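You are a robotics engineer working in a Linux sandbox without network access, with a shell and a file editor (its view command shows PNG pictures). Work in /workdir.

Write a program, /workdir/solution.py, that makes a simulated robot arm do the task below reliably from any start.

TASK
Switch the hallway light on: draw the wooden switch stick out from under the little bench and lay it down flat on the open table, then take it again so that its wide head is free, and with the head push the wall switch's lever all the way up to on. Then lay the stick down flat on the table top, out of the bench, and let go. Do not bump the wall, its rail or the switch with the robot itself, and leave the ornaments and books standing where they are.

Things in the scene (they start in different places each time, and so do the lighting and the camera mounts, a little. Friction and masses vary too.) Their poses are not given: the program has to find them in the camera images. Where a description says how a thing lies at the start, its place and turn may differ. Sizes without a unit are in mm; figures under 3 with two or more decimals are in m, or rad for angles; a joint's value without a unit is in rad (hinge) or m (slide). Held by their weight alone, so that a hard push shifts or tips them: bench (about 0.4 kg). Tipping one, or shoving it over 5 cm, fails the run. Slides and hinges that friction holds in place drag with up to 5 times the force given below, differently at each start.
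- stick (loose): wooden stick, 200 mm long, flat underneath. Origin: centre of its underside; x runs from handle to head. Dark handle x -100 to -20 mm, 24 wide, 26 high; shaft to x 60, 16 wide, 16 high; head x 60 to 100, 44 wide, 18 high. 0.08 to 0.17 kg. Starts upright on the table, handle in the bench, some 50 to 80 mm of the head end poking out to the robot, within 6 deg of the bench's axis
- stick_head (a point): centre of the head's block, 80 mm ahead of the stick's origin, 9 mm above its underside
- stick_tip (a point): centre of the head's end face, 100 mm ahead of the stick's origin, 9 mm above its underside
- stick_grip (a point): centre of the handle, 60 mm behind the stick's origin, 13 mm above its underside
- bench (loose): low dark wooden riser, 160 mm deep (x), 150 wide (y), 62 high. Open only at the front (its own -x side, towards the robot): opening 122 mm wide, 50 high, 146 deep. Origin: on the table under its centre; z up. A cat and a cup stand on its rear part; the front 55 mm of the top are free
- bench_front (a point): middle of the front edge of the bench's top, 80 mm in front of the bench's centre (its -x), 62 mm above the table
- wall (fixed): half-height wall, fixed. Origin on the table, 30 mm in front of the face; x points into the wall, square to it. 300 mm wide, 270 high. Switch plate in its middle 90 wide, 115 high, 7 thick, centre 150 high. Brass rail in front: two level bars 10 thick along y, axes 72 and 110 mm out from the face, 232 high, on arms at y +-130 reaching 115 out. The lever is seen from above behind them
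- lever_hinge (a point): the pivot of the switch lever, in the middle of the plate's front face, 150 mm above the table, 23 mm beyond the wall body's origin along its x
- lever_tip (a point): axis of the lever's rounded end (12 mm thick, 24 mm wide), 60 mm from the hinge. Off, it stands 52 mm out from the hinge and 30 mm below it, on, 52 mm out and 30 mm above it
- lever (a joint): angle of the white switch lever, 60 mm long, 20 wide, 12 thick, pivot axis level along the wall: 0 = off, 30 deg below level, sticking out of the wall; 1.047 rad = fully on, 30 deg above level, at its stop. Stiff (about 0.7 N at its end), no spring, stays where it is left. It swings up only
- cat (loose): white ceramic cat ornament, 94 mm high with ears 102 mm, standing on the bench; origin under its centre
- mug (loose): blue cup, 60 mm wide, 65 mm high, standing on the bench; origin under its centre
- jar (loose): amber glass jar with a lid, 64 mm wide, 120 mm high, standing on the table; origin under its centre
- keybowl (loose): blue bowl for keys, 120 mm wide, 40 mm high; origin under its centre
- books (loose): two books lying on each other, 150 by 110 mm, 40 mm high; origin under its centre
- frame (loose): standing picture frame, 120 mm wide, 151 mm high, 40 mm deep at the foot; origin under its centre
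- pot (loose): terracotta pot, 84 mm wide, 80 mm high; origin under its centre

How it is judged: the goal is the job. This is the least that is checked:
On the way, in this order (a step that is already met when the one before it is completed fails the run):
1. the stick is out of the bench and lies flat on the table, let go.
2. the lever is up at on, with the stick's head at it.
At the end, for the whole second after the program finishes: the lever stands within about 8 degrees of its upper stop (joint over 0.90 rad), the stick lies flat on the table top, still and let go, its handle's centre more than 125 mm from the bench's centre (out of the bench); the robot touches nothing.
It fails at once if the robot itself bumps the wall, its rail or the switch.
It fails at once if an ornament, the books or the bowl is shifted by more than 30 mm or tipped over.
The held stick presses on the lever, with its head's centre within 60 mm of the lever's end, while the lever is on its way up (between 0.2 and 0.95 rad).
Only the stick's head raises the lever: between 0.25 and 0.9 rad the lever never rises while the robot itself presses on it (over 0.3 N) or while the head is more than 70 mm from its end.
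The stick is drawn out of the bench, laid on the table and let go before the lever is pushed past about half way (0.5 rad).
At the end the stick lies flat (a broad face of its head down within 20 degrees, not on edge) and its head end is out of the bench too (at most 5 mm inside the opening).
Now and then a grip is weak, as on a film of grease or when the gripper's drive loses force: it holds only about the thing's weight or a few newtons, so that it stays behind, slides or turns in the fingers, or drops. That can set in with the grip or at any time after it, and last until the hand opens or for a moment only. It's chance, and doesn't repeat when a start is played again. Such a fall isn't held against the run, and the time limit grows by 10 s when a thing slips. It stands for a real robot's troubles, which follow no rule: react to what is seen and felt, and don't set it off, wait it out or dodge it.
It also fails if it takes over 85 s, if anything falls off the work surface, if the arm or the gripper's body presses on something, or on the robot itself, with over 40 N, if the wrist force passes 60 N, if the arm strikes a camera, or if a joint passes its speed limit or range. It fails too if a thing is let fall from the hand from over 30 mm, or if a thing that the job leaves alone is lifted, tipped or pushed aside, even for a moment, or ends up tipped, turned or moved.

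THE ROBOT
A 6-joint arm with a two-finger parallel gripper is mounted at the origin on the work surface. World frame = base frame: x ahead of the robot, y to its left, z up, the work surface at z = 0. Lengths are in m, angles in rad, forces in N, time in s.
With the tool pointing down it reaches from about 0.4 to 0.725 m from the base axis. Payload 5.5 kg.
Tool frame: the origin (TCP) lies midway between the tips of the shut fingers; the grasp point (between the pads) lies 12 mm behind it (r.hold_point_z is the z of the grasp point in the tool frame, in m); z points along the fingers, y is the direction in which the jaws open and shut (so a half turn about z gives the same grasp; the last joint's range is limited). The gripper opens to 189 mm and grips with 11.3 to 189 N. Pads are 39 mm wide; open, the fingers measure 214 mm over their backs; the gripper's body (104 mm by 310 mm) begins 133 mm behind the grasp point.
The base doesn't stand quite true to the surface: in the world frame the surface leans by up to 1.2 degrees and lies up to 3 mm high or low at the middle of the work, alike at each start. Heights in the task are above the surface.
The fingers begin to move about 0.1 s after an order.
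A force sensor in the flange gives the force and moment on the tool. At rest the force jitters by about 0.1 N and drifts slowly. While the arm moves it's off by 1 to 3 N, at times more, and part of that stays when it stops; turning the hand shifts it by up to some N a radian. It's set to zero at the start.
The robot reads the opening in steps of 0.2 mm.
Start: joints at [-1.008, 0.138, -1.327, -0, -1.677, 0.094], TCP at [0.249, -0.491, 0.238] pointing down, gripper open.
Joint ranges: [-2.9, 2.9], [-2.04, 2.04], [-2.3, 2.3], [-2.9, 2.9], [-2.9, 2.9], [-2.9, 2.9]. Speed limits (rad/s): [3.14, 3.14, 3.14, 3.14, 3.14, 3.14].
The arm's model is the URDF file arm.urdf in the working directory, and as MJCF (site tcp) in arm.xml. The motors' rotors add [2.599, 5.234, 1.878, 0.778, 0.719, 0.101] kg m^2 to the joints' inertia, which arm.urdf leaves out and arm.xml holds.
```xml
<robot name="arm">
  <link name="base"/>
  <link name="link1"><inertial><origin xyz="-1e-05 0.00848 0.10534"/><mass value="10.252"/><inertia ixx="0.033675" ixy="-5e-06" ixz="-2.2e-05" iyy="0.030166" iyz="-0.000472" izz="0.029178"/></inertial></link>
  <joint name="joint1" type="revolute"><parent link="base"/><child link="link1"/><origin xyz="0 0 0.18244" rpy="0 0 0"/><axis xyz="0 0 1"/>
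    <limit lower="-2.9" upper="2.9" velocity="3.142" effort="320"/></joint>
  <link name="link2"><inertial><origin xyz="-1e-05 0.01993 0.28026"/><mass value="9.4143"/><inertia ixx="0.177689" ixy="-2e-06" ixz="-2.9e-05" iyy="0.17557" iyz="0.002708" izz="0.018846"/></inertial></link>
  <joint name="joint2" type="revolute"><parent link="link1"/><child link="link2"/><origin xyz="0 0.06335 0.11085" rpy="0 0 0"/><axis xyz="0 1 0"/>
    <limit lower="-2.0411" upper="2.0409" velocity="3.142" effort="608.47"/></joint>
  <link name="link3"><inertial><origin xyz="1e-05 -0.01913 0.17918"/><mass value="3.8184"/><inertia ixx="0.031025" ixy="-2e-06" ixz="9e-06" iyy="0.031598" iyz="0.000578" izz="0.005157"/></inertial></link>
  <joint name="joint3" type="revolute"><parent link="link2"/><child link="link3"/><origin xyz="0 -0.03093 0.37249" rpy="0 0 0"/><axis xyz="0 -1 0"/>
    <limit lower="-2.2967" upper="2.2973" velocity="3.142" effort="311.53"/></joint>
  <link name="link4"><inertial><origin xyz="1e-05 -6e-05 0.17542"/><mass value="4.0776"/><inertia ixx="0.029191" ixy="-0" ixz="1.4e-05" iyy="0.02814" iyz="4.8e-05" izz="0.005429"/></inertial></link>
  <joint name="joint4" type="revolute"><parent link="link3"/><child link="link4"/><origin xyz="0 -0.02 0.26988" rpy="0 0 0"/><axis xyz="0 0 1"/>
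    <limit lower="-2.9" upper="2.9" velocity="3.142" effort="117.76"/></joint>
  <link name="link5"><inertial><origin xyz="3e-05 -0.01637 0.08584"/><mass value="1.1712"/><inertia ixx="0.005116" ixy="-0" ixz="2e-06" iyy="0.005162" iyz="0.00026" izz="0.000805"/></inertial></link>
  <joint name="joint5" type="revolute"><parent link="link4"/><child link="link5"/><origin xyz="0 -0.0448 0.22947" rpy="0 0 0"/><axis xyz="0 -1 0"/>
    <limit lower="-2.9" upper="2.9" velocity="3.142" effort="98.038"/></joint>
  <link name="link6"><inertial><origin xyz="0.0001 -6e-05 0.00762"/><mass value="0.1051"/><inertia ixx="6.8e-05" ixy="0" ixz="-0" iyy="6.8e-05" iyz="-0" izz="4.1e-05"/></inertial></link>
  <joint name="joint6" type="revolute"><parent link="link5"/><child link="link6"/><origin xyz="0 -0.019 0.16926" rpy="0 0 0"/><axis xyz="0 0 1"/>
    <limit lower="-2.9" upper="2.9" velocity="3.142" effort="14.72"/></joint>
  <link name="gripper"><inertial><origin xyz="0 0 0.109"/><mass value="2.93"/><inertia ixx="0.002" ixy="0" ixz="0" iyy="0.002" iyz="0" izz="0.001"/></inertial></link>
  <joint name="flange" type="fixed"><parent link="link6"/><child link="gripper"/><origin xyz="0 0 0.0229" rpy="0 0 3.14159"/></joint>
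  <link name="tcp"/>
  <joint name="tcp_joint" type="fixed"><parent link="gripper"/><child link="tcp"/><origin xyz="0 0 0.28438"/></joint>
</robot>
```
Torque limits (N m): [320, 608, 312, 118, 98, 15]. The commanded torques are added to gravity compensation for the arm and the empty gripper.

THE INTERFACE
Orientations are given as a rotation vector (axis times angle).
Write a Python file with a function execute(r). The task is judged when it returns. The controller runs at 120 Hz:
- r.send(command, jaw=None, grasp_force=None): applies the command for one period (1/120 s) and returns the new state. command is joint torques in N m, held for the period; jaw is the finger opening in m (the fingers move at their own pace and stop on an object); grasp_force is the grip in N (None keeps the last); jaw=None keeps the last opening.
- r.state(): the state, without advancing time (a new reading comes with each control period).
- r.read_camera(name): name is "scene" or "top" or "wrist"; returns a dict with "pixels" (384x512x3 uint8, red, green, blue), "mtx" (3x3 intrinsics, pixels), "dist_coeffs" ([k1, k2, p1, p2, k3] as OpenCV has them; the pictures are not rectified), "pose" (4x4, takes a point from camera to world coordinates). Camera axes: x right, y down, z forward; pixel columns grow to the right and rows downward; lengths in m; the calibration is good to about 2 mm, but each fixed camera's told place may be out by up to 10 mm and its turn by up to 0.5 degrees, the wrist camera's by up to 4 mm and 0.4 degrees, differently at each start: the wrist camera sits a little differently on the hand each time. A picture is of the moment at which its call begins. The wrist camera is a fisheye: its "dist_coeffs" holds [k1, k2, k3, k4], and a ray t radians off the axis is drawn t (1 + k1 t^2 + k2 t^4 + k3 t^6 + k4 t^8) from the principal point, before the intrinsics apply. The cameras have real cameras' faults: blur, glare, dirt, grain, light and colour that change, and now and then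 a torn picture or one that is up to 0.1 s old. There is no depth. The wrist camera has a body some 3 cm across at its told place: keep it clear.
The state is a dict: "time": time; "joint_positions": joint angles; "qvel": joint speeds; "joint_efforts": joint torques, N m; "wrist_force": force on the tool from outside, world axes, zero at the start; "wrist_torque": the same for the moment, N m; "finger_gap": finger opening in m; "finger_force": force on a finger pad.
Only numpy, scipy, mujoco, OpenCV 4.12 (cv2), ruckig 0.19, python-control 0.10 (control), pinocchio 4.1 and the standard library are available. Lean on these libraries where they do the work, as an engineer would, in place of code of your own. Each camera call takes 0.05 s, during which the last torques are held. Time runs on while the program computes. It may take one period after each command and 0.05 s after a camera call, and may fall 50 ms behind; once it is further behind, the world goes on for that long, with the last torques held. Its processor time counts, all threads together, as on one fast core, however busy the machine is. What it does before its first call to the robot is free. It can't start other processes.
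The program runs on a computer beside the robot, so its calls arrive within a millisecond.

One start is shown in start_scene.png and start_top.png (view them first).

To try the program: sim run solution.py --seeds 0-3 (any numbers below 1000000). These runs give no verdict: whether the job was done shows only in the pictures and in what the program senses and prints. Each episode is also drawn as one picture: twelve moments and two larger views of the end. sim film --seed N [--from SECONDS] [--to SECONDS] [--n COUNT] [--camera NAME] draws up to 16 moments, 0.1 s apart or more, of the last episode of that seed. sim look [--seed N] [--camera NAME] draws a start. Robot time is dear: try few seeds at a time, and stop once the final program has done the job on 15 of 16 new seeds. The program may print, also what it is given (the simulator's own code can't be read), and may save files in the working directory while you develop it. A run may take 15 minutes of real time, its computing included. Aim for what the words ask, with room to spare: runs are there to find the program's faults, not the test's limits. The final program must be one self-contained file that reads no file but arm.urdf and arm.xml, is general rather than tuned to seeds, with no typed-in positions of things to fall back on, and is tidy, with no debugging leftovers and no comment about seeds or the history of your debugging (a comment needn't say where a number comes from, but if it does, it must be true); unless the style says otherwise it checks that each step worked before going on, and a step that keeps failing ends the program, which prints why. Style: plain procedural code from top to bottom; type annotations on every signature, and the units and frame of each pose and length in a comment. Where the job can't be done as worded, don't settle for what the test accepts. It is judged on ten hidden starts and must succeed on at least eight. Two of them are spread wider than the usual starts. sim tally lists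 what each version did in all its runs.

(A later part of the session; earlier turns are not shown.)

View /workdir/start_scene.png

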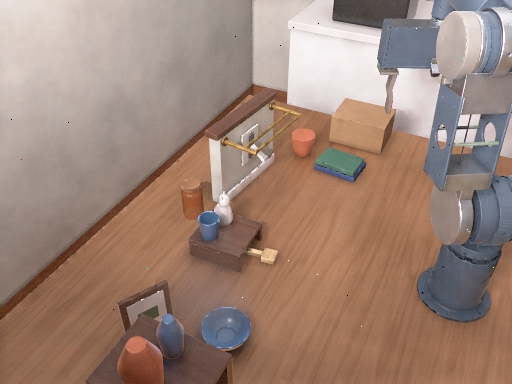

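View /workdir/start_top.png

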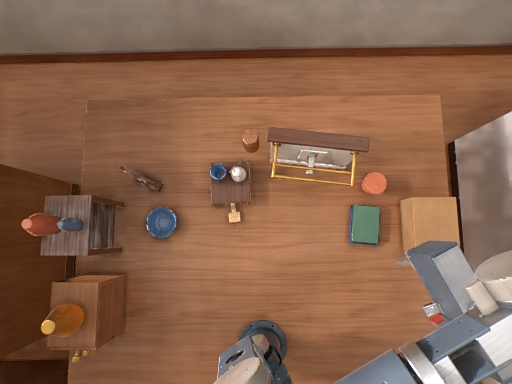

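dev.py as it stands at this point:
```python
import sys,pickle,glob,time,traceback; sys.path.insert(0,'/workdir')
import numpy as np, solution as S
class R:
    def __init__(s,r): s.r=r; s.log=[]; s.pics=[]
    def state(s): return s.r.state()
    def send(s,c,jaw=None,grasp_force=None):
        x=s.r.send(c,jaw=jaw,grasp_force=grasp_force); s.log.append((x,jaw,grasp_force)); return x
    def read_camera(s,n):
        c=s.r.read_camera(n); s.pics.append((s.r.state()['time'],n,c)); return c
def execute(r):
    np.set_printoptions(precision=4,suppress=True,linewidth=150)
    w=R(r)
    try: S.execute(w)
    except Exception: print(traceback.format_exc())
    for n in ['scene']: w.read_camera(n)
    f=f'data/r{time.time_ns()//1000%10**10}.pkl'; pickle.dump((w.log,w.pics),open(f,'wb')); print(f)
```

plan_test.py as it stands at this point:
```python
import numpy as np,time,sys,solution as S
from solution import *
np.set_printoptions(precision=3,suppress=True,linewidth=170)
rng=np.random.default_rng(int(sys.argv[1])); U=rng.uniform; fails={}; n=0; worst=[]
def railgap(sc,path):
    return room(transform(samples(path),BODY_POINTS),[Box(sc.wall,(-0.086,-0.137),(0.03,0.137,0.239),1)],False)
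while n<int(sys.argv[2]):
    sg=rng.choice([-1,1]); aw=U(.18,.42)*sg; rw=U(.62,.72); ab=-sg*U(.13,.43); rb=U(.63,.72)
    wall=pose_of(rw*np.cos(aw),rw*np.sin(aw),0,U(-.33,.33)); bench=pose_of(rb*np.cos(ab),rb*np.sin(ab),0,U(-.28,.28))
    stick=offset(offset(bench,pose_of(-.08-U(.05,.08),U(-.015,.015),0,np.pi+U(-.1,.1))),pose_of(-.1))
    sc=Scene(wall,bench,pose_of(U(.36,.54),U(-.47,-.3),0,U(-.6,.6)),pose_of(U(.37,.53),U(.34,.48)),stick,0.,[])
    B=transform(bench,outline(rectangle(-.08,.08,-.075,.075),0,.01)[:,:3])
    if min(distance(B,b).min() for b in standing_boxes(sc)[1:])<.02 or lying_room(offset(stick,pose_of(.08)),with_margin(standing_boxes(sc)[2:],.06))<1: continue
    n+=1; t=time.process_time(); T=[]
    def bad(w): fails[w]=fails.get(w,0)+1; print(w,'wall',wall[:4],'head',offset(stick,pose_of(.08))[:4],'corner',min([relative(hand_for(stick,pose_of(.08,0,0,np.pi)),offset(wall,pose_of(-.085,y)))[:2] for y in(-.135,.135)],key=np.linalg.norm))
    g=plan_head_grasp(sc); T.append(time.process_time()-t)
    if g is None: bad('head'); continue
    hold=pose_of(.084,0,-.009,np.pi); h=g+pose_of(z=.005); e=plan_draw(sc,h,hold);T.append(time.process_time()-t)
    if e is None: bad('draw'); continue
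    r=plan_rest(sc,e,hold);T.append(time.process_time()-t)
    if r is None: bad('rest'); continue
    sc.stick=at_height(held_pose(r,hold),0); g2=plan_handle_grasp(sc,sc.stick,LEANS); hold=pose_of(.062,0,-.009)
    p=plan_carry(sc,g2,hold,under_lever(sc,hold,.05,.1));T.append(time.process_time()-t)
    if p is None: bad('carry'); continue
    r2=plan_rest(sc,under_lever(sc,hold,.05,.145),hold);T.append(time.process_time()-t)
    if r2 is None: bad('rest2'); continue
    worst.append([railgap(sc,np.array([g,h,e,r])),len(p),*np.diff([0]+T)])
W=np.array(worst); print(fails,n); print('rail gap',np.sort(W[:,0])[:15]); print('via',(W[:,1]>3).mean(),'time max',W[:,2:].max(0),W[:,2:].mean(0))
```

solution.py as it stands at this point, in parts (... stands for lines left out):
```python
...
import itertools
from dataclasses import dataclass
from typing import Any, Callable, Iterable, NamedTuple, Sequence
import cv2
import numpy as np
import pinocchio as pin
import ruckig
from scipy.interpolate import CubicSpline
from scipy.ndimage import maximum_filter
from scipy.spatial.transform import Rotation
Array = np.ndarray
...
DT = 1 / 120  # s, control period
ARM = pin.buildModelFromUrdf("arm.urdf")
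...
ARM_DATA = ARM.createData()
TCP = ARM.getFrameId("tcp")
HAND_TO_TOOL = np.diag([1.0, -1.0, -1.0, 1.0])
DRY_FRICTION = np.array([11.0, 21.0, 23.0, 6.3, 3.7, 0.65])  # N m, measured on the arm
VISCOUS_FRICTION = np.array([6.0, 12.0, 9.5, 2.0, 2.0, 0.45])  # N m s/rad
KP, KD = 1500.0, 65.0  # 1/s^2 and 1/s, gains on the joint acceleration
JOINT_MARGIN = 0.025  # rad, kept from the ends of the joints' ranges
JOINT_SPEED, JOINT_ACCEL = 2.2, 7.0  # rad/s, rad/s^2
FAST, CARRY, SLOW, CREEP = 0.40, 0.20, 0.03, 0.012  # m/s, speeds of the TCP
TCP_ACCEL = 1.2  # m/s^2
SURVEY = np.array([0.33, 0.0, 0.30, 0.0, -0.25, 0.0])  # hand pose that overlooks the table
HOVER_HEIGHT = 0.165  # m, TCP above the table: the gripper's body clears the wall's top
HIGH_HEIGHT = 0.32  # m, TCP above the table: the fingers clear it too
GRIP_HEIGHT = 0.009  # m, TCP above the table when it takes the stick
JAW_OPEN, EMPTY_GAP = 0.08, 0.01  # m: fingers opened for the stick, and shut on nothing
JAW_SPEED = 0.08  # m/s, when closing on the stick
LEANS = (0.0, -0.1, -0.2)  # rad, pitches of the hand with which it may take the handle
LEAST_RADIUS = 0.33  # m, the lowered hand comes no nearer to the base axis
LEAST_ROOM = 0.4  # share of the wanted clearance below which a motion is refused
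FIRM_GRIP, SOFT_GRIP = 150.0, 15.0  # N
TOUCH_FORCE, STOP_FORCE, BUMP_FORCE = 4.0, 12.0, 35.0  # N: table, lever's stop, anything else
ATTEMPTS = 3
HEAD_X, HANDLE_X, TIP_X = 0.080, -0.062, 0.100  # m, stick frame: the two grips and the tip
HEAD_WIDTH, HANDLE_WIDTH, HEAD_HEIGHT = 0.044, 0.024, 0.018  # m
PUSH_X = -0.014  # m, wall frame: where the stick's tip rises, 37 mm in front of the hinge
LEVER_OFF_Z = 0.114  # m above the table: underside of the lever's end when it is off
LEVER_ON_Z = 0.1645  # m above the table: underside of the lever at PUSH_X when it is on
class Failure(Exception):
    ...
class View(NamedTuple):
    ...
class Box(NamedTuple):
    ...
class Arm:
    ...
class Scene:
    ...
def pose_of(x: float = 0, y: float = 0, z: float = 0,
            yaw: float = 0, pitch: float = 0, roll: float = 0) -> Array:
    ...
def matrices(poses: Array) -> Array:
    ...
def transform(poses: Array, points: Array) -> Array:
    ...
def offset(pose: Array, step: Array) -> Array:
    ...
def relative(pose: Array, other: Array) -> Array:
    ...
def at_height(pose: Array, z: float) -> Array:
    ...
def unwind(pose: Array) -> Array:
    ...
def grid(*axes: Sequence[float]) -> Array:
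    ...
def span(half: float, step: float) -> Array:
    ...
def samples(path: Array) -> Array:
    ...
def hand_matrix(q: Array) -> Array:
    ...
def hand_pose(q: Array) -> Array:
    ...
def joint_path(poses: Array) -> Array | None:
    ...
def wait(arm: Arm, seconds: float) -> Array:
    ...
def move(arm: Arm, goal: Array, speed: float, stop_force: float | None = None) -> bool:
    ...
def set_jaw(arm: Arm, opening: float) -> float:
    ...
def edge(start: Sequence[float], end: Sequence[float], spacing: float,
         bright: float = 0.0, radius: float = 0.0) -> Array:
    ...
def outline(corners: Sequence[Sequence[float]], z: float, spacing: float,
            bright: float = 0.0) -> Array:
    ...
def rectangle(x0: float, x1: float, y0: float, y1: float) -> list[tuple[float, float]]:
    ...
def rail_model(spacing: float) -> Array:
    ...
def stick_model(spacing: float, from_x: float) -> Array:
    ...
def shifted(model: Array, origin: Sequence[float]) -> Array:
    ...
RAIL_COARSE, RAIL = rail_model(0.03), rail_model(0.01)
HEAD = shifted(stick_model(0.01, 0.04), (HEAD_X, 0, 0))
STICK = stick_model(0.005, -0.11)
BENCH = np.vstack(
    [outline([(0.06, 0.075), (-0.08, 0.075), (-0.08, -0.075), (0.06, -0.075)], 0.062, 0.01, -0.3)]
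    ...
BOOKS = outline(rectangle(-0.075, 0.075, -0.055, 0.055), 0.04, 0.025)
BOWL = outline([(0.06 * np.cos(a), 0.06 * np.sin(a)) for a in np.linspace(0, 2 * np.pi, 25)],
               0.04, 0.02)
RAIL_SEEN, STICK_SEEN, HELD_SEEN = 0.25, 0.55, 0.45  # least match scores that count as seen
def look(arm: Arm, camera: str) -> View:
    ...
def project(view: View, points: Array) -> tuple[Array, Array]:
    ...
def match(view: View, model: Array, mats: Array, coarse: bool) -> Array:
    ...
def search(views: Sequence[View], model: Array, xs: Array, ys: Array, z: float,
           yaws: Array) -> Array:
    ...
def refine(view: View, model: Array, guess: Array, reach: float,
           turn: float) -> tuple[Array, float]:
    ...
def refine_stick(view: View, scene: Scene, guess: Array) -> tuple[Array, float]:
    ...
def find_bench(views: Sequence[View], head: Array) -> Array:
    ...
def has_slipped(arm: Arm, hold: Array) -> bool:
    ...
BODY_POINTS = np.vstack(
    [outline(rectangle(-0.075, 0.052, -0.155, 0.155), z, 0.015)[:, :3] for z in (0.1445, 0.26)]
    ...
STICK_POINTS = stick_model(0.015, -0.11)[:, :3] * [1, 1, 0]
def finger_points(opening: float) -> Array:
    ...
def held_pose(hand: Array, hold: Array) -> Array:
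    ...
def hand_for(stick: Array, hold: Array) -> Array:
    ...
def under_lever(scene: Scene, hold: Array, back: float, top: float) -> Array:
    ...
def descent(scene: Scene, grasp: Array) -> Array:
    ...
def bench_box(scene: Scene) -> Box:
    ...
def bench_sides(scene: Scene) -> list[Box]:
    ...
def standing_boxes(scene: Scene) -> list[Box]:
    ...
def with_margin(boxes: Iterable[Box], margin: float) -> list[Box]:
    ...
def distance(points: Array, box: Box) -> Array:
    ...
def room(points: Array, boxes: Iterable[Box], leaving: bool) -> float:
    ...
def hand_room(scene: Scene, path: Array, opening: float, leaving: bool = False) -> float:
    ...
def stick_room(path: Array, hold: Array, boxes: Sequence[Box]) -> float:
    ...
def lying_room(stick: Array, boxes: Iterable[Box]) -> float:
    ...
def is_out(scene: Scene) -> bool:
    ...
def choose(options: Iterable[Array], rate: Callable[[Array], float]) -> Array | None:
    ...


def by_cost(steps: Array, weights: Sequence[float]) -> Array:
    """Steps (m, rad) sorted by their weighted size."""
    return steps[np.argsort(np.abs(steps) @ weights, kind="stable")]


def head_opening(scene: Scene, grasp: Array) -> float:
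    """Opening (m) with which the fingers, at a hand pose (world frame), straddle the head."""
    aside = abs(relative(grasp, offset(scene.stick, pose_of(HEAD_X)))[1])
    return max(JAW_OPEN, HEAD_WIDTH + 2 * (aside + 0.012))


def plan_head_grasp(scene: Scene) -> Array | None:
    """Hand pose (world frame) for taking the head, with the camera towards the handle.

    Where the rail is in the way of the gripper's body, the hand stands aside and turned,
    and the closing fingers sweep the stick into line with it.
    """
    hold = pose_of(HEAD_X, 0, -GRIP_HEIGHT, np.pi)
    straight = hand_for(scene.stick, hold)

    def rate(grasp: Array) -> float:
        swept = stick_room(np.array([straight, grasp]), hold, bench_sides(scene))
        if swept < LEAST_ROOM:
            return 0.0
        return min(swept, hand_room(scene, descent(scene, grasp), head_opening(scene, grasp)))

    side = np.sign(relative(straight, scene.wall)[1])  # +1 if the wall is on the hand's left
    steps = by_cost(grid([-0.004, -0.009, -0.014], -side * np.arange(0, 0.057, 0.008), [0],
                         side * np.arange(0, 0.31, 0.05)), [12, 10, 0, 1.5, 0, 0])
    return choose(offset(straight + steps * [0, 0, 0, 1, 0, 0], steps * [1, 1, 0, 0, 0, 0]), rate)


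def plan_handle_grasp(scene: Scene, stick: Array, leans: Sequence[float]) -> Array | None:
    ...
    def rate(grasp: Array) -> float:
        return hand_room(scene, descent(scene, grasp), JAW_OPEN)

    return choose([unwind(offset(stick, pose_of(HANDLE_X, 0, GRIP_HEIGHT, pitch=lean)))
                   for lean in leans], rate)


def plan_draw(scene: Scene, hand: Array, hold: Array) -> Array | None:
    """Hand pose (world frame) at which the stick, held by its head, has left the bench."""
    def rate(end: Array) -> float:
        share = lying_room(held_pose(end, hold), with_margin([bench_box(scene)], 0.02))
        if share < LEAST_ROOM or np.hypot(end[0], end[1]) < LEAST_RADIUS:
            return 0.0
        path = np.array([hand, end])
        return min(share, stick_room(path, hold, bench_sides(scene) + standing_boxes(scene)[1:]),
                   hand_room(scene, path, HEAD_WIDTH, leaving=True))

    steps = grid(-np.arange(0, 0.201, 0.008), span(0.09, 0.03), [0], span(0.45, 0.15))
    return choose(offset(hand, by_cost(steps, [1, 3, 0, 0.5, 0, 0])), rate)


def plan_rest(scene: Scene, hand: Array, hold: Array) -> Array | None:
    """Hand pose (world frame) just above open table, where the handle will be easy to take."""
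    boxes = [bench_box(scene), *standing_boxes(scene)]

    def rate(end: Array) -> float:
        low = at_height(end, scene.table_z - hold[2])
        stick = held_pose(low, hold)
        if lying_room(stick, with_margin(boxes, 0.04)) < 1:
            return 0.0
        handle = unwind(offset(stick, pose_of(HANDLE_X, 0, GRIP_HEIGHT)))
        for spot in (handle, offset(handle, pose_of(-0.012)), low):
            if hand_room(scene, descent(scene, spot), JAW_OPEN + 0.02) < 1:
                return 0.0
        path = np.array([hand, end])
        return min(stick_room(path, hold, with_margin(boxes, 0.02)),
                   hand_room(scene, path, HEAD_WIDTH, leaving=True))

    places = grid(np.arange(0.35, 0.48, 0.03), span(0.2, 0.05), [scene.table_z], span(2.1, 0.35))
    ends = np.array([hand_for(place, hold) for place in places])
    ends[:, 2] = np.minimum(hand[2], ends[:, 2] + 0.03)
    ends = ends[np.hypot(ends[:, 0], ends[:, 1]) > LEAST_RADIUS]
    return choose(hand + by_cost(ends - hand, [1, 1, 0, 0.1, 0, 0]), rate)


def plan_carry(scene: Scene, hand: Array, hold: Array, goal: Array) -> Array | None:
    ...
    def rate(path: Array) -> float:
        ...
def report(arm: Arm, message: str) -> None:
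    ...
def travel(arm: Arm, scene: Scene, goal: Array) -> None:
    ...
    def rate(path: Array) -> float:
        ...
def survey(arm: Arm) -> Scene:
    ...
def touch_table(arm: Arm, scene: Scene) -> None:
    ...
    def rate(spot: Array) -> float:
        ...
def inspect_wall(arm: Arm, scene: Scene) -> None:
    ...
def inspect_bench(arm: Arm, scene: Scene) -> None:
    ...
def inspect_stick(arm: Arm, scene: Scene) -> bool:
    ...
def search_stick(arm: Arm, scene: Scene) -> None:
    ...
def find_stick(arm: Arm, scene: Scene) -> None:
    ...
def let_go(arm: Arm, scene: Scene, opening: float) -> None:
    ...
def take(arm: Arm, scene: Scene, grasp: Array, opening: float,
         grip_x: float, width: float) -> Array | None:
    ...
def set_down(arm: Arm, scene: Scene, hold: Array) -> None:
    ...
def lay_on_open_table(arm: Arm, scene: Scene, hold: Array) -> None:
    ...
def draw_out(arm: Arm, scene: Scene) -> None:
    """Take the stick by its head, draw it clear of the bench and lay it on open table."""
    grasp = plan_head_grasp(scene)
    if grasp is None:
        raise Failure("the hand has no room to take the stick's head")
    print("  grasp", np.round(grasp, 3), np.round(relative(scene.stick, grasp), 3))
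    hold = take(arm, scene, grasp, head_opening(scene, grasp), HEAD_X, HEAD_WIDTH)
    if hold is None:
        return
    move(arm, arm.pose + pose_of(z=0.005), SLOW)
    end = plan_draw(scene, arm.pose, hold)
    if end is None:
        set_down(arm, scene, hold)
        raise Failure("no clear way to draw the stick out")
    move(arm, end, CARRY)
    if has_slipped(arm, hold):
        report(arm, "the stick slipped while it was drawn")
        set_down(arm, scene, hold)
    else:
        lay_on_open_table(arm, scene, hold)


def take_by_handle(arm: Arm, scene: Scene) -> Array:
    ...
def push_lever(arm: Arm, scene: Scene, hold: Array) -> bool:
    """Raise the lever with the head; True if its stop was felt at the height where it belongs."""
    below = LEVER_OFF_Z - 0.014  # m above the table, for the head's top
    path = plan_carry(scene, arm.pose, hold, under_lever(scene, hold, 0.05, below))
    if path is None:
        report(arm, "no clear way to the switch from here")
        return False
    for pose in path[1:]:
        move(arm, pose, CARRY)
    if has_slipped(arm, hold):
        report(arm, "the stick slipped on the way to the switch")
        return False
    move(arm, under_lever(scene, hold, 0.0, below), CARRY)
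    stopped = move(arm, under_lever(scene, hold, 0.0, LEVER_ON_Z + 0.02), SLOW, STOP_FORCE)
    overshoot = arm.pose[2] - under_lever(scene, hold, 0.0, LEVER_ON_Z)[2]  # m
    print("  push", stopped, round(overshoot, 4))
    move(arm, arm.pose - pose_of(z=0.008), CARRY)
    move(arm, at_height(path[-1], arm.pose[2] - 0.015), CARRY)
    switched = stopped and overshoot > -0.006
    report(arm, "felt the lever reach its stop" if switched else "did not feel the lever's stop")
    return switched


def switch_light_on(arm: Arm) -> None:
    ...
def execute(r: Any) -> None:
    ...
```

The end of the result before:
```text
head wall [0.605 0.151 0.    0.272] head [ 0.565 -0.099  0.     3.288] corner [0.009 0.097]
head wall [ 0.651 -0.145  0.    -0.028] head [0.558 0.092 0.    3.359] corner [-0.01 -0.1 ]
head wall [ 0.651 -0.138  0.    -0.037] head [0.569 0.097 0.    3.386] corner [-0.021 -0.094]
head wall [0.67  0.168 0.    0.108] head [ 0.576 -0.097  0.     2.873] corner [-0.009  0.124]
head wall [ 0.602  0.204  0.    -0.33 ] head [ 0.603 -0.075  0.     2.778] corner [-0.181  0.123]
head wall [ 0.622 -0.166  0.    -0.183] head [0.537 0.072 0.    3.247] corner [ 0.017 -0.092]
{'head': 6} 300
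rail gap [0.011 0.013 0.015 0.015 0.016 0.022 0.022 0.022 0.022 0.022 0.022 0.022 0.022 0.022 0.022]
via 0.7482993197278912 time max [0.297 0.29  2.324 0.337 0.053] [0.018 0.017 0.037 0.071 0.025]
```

```bash
cd /workdir; python3 - <<'E'
s=open('solution.py').read()
s=s.replace('''    Where the rail is in the way of the gripper's body, the hand stands aside and turned,
    and the closing fingers sweep the stick into line with it.''','''    Where the rail is in the way of the gripper's body, the hand stands aside, turned or
    leaning back, and the closing fingers sweep the stick into line with it.''')
s=s.replace('''    steps = by_cost(grid([-0.004, -0.009, -0.014], -side * np.arange(0, 0.057, 0.008), [0],
                         side * np.arange(0, 0.31, 0.05)), [12, 10, 0, 1.5, 0, 0])
    return choose(offset(straight + steps * [0, 0, 0, 1, 0, 0], steps * [1, 1, 0, 0, 0, 0]), rate)
''','''    steps = grid([-0.004, -0.009, -0.014], -side * np.arange(0, 0.057, 0.008), [0],
                 side * np.arange(0, 0.31, 0.05), [0.0, -0.15, -0.28])
    steps = by_cost(steps, [12, 10, 0, 1.5, 5, 0])
    return choose(offset(straight + steps * [0, 0, 0, 1, 1, 0], steps * [1, 1, 0, 0, 0, 0]), rate)
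''')
a=s.index('def plan_draw'); b=s.index('def plan_rest')
s=s[:a]+'''def plan_draw(scene: Scene, hand: Array, hold: Array) -> Array | None:
    """Hand pose (world frame) at which the stick, held by its head, has left the bench.

    A leaning hand cannot come near the base, so it only draws the stick as far as it can.
    """
    def rate_way(end: Array) -> float:
        path = np.array([hand, end])
        return min(stick_room(path, hold, bench_sides(scene) + standing_boxes(scene)[1:]),
                   hand_room(scene, path, HEAD_WIDTH, leaving=True))

    def rate_way_out(end: Array) -> float:
        share = lying_room(held_pose(end, hold), with_margin([bench_box(scene)], 0.02))
        if share < LEAST_ROOM or np.hypot(end[0], end[1]) < LEAST_RADIUS:
            return 0.0
        return min(share, rate_way(end))

    if is_leaning(hand):
        return choose(offset(hand, grid(-np.arange(0.12, 0.02, -0.01))), rate_way)
    steps = grid(-np.arange(0, 0.201, 0.008), span(0.09, 0.03), [0], span(0.45, 0.15))
    return choose(offset(hand, by_cost(steps, [1, 3, 0, 0.5, 0, 0])), rate_way_out)


'''+s[b:]
s=s.replace('''def head_opening(''','''def is_leaning(hand: Array) -> bool:
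    """Whether the fingers, at a hand pose (world frame), are off the vertical."""
    return abs(hand[4]) > 0.05


def head_opening(''')
s=s.replace('''    if has_slipped(arm, hold):
        report(arm, "the stick slipped while it was drawn")
''','''    if is_leaning(end):
        report(arm, "drew the stick part of the way")
        set_down(arm, scene, hold)
    elif has_slipped(arm, hold):
        report(arm, "the stick slipped while it was drawn")
''')
open('solution.py','w').write(s)
s=open('plan_test.py').read()
s=s.replace("hold=pose_of(.084,0,-.009,np.pi); h=g+pose_of(z=.005); e=plan_draw(sc,h,hold);","""hold=pose_of(.084,0,-.009,np.pi,-g[4]); h=g+pose_of(z=.005); e=plan_draw(sc,h,hold)
    k=0
    while e is not None and is_leaning(e) and k<3:
        k+=1; print('lean',relative(h,e)[0].round(3),g[4],railgap(sc,np.array([g,e])).round(3)); sc.stick=at_height(held_pose(e,hold),0); g=plan_head_grasp(sc)
        if g is None: e=None; break
        hold=pose_of(.084,0,-.009,np.pi,-g[4]); h=g+pose_of(z=.005); e=plan_draw(sc,h,hold)
    """)
open('plan_test.py','w').write(s)
E
export OMP_NUM_THREADS=1 OPENBLAS_NUM_THREADS=1; python3 plan_test.py 0 300;  sim run dev.py --seeds 63;  sim run dev.py --seeds 57
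```

```text
lean -0.12 -0.28 0.022
lean -0.09 -0.28 0.023
lean -0.1 -0.28 0.02
lean -0.12 -0.15 0.023
lean -0.12 -0.15 0.022
lean -0.1 -0.28 0.024
lean -0.09 -0.28 0.011
lean -0.12 -0.15 0.023
lean -0.11 -0.28 0.023
lean -0.11 -0.28 0.024
lean -0.05 -0.28 0.039
lean -0.12 -0.15 0.022
lean -0.12 -0.15 0.022
{} 300
rail gap [0.022 0.022 0.022 0.022 0.022 0.022 0.022 0.022 0.022 0.022 0.022 0.022 0.022 0.023 0.023]
via 0.7433333333333333 time max [0.757 0.295 2.266 0.33  0.05 ] [0.036 0.017 0.037 0.069 0.025]
seed 63: ran (47.86 s, 2.33 s of it while the program computed)
  peaks (forces smoothed over 0.04 s; joint_speed as a share of its limit): {'wrist_N': 12.08, 'joint_speed': 0.7}
  printed:
      wall [ 0.6112  0.1209  0.0004 -0.015   0.      0.    ] -> [ 0.6111  0.1149  0.0004 -0.01    0.      0.    ] 0.36
      head [ 0.5919 -0.158   0.0004  2.9116  0.      0.    ] -> [ 0.5941 -0.1595  0.0004  2.9316  0.      0.    ] 1.06
     10.4 s  found the wall, the bench and the stick
      bench [-0.036  0.002  0.    -3.202  0.     0.   ] 0.0003729553433175492 [ 0.4  -0.37] [0.42 0.38]
      grasp [ 0.509 -0.199  0.009  0.04  -0.15   0.   ] [ 0.075  0.056  0.009 -2.892 -0.15   0.   ]
     17.4 s  drew the stick part of the way
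      stick [ 0.4781 -0.2012  0.0004  3.1825  0.      0.    ] -> [ 0.4704 -0.1983  0.0004  3.1975  0.      0.    ] 0.86
      grasp [ 0.387 -0.203  0.009  0.106  0.     0.   ] [ 0.084  0.     0.009 -3.092  0.     0.   ]
      in hand [ 0.002 -0.002  0.    -0.02   0.04   0.   ] 0.64
      stick [ 0.3797 -0.1498  0.0004  4.1834  0.      0.    ] -> [ 0.3813 -0.145   0.0004  4.1834  0.      0.    ] 0.75
     27.7 s  the stick lies out of the bench
      stick [ 0.3813 -0.145   0.0004  4.1834  0.      0.    ] -> [ 0.3816 -0.1499  0.0004  4.1684  0.      0.    ] 0.77
      grasp [ 0.414 -0.097  0.009 -2.115  0.     0.   ]
      in hand [-0.002  0.005  0.    -0.02   0.08   0.   ] 0.76
      push True 0.0018
     42.1 s  felt the lever reach its stop
      stick [0.44   0.1001 0.0004 6.2831 0.     0.    ] -> [0.438  0.1012 0.0004 6.2881 0.     0.    ] 0.70
     46.4 s  done: the lever is up and the stick lies flat on the table
    data/r5742057281.pkl
seed 63 drawn, picture: /workdir/pics/film_12_63.png
1 run
seed 57: ran (45.77 s, 2.07 s of it while the program computed)
  peaks (forces smoothed over 0.04 s; joint_speed as a share of its limit): {'wrist_N': 11.67, 'joint_speed': 0.7}
  printed:
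      wall [ 0.6494 -0.1395 -0.001  -0.055   0.      0.    ] -> [ 0.6504 -0.1386 -0.001  -0.06    0.      0.    ] 0.40
      head [ 0.584   0.1253 -0.001   3.3266  0.      0.    ] -> [ 0.5844  0.126  -0.001   3.3216  0.      0.    ] 1.22
     10.3 s  found the wall, the bench and the stick
      bench [-0.048 -0.006  0.    -3.082  0.     0.   ] -0.0010136028655507445 [ 0.5  -0.39] [0.44 0.43]
      grasp [0.492 0.111 0.008 0.03  0.    0.   ] [ 0.094 -0.002  0.009 -3.292  0.     0.   ]
      in hand [ 0.    -0.005  0.     0.02  -0.36   0.   ] 0.34
     16.1 s  the stick slipped while it was drawn
      stick [ 0.4256  0.1091 -0.001   3.1719  0.      0.    ] -> [ 0.4287  0.1194 -0.001   3.2919  0.      0.    ] 0.80
      grasp [0.346 0.107 0.008 0.15  0.    0.   ] [ 0.084  0.     0.009 -3.142  0.     0.   ]
      in hand [ 0.002  0.002  0.     0.02  -0.04   0.   ] 0.71
      stick [ 0.3805  0.2001 -0.001   4.183   0.      0.    ] -> [ 0.3817  0.2006 -0.001   4.173   0.      0.    ] 0.86
     26.6 s  the stick lies out of the bench
      stick [ 0.3817  0.2006 -0.001   4.173   0.      0.    ] -> [ 0.3785  0.1972 -0.001   4.173   0.      0.    ] 0.87
      grasp [ 0.41   0.25   0.008 -2.11   0.     0.   ]
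      in hand [0.002 0.    0.    0.    0.04  0.   ] 1.05
      push True 0.0022
     40.2 s  felt the lever reach its stop
      stick [ 0.47   -0.1503 -0.001   5.9337  0.      0.    ] -> [ 0.4699 -0.152  -0.001   5.9537  0.      0.    ] 0.85
     44.3 s  done: the lever is up and the stick lies flat on the table
    data/r5806664459.pkl
seed 57 drawn, picture: /workdir/pics/film_13_57.png
1 run
```

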